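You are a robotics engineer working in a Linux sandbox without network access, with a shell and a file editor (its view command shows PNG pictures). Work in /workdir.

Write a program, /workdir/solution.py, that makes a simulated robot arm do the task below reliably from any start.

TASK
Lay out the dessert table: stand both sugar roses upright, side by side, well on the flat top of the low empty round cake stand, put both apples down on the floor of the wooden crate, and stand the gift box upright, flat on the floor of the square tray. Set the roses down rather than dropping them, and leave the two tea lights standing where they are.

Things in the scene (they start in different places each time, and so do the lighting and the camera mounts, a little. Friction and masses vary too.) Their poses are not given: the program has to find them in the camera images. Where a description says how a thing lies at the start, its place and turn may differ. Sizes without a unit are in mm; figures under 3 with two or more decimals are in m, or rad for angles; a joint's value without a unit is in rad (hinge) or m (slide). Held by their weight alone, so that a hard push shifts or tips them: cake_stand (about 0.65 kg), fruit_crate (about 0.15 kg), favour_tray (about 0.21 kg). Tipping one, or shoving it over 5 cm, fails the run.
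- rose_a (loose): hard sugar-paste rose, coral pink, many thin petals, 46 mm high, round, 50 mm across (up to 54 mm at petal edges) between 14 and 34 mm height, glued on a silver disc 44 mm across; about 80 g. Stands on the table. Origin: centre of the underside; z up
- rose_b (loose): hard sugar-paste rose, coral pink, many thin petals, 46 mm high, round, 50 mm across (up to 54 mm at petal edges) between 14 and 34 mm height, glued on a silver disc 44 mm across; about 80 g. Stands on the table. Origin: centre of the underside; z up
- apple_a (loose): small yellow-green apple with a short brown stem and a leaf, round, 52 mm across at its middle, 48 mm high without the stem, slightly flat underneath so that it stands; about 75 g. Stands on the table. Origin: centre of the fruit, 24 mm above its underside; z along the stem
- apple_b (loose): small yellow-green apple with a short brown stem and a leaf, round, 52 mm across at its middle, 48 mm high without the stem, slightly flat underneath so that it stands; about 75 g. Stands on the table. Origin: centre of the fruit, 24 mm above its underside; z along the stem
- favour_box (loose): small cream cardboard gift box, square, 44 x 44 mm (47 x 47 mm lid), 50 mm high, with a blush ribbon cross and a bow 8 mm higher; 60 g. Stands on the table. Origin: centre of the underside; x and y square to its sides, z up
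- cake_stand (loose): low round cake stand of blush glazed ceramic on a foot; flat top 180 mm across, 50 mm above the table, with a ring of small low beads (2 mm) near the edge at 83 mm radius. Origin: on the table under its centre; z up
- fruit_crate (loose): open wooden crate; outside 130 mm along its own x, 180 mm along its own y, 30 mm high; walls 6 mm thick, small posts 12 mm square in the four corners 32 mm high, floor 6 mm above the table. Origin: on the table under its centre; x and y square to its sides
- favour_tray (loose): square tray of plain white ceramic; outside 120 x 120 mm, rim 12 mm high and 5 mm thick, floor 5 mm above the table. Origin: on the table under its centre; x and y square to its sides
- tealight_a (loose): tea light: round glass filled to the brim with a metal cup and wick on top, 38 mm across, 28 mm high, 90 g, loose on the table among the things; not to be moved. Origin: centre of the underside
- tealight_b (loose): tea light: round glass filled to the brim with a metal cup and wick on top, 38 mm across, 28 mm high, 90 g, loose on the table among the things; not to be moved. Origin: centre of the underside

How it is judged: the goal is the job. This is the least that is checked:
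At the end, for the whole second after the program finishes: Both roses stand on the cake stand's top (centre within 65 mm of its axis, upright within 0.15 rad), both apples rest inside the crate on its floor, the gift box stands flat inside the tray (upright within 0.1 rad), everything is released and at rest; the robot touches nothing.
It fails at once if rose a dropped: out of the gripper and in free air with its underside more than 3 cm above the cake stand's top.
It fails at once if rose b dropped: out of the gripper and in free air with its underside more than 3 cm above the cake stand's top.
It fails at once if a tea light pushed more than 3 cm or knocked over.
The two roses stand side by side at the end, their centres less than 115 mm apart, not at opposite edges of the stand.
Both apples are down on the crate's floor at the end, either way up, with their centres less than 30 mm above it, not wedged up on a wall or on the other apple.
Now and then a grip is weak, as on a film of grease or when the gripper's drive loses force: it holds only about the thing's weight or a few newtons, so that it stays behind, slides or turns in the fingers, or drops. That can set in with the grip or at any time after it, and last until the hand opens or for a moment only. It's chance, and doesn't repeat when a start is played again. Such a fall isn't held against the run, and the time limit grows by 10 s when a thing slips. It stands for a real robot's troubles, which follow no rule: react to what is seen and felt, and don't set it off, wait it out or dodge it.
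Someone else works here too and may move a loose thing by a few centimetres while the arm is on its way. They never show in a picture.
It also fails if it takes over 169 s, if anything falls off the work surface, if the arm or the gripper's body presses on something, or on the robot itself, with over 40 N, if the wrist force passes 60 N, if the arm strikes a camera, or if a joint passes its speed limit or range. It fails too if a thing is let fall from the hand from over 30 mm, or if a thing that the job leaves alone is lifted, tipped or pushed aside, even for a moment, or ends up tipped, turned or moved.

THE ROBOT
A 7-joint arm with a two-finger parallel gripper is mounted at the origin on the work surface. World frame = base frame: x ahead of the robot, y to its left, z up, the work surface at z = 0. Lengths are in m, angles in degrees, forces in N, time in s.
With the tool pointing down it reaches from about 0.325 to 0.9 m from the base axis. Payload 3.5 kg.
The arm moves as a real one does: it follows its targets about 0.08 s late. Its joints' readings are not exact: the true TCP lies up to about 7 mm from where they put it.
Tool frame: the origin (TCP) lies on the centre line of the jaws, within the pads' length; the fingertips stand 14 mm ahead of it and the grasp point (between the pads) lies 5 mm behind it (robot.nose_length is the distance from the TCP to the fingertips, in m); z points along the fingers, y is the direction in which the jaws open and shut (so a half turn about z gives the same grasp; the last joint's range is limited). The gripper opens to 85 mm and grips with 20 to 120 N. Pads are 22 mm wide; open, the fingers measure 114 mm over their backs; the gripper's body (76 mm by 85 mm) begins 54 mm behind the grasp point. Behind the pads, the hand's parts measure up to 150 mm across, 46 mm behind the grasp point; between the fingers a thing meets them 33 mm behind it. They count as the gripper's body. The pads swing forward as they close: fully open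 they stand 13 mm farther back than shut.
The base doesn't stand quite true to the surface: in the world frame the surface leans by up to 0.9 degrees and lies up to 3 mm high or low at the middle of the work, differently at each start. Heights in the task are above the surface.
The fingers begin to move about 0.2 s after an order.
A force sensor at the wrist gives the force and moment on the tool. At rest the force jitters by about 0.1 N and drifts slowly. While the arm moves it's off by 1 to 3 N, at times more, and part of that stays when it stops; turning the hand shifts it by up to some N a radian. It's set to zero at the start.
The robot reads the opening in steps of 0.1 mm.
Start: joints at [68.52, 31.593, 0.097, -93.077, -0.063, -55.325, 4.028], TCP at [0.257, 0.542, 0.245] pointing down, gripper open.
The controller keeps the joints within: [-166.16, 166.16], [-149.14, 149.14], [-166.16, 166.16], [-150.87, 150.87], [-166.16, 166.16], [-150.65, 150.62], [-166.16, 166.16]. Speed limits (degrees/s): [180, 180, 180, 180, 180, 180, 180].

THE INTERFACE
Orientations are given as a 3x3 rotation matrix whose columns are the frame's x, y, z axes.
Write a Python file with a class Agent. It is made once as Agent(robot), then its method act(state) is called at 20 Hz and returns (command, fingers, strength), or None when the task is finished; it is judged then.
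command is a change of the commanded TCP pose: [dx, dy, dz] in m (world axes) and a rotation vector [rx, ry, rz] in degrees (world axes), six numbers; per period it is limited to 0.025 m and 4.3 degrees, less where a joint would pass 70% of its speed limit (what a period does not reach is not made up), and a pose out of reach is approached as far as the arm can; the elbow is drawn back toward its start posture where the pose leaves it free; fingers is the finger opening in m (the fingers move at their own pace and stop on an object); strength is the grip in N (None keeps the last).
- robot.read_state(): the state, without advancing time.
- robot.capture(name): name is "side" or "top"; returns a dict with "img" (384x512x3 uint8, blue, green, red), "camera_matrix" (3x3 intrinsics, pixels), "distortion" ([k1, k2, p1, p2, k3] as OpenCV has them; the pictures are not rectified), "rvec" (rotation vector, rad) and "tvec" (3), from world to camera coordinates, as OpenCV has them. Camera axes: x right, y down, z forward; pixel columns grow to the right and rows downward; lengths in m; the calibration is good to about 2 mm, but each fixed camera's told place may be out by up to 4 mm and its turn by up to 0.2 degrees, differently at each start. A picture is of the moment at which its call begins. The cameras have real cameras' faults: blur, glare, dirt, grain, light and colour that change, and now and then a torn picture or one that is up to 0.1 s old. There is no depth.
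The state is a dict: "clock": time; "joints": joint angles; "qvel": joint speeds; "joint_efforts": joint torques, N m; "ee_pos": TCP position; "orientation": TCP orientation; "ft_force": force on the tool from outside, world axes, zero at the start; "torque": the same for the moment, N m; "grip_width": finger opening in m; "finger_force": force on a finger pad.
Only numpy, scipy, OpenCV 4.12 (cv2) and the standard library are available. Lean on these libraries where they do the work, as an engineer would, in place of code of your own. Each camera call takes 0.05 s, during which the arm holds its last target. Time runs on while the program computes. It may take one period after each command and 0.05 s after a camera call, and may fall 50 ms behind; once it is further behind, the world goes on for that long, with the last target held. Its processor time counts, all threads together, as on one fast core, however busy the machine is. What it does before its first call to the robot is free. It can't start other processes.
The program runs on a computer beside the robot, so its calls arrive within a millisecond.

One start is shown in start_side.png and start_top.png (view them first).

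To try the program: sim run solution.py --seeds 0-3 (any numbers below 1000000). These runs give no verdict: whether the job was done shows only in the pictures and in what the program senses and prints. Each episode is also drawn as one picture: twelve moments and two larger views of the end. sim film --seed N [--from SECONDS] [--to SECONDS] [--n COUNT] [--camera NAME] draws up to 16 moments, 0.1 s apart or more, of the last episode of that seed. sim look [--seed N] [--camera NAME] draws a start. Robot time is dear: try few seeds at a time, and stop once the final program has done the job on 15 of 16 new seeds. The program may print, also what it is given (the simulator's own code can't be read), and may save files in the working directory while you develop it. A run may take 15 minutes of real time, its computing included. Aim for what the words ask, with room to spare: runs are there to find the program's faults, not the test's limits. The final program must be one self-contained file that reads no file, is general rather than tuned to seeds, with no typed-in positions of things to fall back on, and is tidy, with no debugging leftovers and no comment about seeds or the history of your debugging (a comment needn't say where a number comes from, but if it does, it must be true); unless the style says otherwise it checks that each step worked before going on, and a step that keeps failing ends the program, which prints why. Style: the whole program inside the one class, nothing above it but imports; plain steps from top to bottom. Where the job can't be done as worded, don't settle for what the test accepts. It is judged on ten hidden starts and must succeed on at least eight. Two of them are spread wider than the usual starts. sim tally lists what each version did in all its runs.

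```bash
cd /workdir; ls -la; sim --help; nproc; python3 -V
```

View /workdir/start_side.png

View /workdir/start_top.png

```text
total 496
drwxr-xr-x  3 agent agent   4096 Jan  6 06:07 .
drwxr-xr-x 23 root  root    4096 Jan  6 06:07 ..
drwxr-xr-x  2 agent agent   4096 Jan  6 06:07 pics
-rw-r--r--  1 agent agent 251592 Jan  1  1970 start_side.png
-rw-r--r--  1 agent agent 240972 Jan  1  1970 start_top.png
usage: sim [-h] {run,look,film,tally} ...

positional arguments:
  {run,look,film,tally}

options:
  -h, --help            show this help message and exit
4
Python 3.13.15
```

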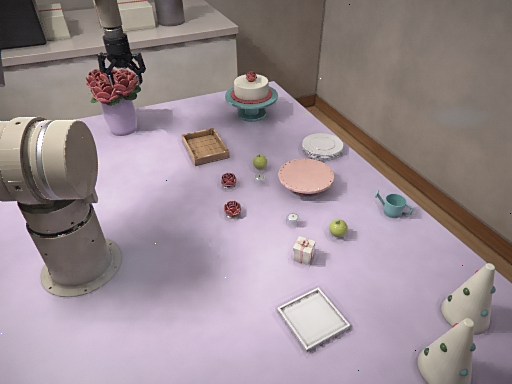

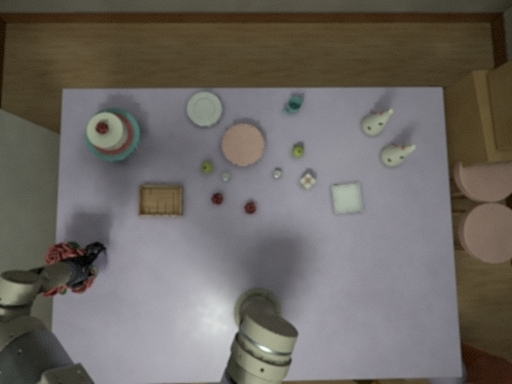

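```bash
cd /workdir; for c in run look film tally; do sim $c --help; done; ls pics; sim look --seed 1; ls -la . pics
```

```text
usage: sim run [-h] [--seeds SEEDS] [--film] program

positional arguments:
  program

options:
  -h, --help     show this help message and exit
  --seeds SEEDS
  --film
usage: sim look [-h] [--seed SEED] [--camera CAMERA]

options:
  -h, --help       show this help message and exit
  --seed SEED
  --camera CAMERA
usage: sim film [-h] [--seed SEED] [--from START] [--to STOP] [--n N]
                [--camera CAMERA]

options:
  -h, --help       show this help message and exit
  --seed SEED
  --from START
  --to STOP
  --n N
  --camera CAMERA
usage: sim tally [-h] [program]

positional arguments:
  program

options:
  -h, --help  show this help message and exit
picture: /workdir/pics/look_1.png
.:
total 496
drwxr-xr-x  3 agent agent   4096 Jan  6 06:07 .
drwxr-xr-x 23 root  root    4096 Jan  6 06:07 ..
drwxr-xr-x  2 agent agent   4096 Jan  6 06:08 pics
-rw-r--r--  1 agent agent 251592 Jan  1  1970 start_side.png
-rw-r--r--  1 agent agent 240972 Jan  1  1970 start_top.png

pics:
total 228
drwxr-xr-x 2 agent agent   4096 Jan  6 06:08 .
drwxr-xr-x 3 agent agent   4096 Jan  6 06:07 ..
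-rw-r--r-- 1 agent agent 221620 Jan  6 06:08 look_1.png
```

View /workdir/pics/look_1.png

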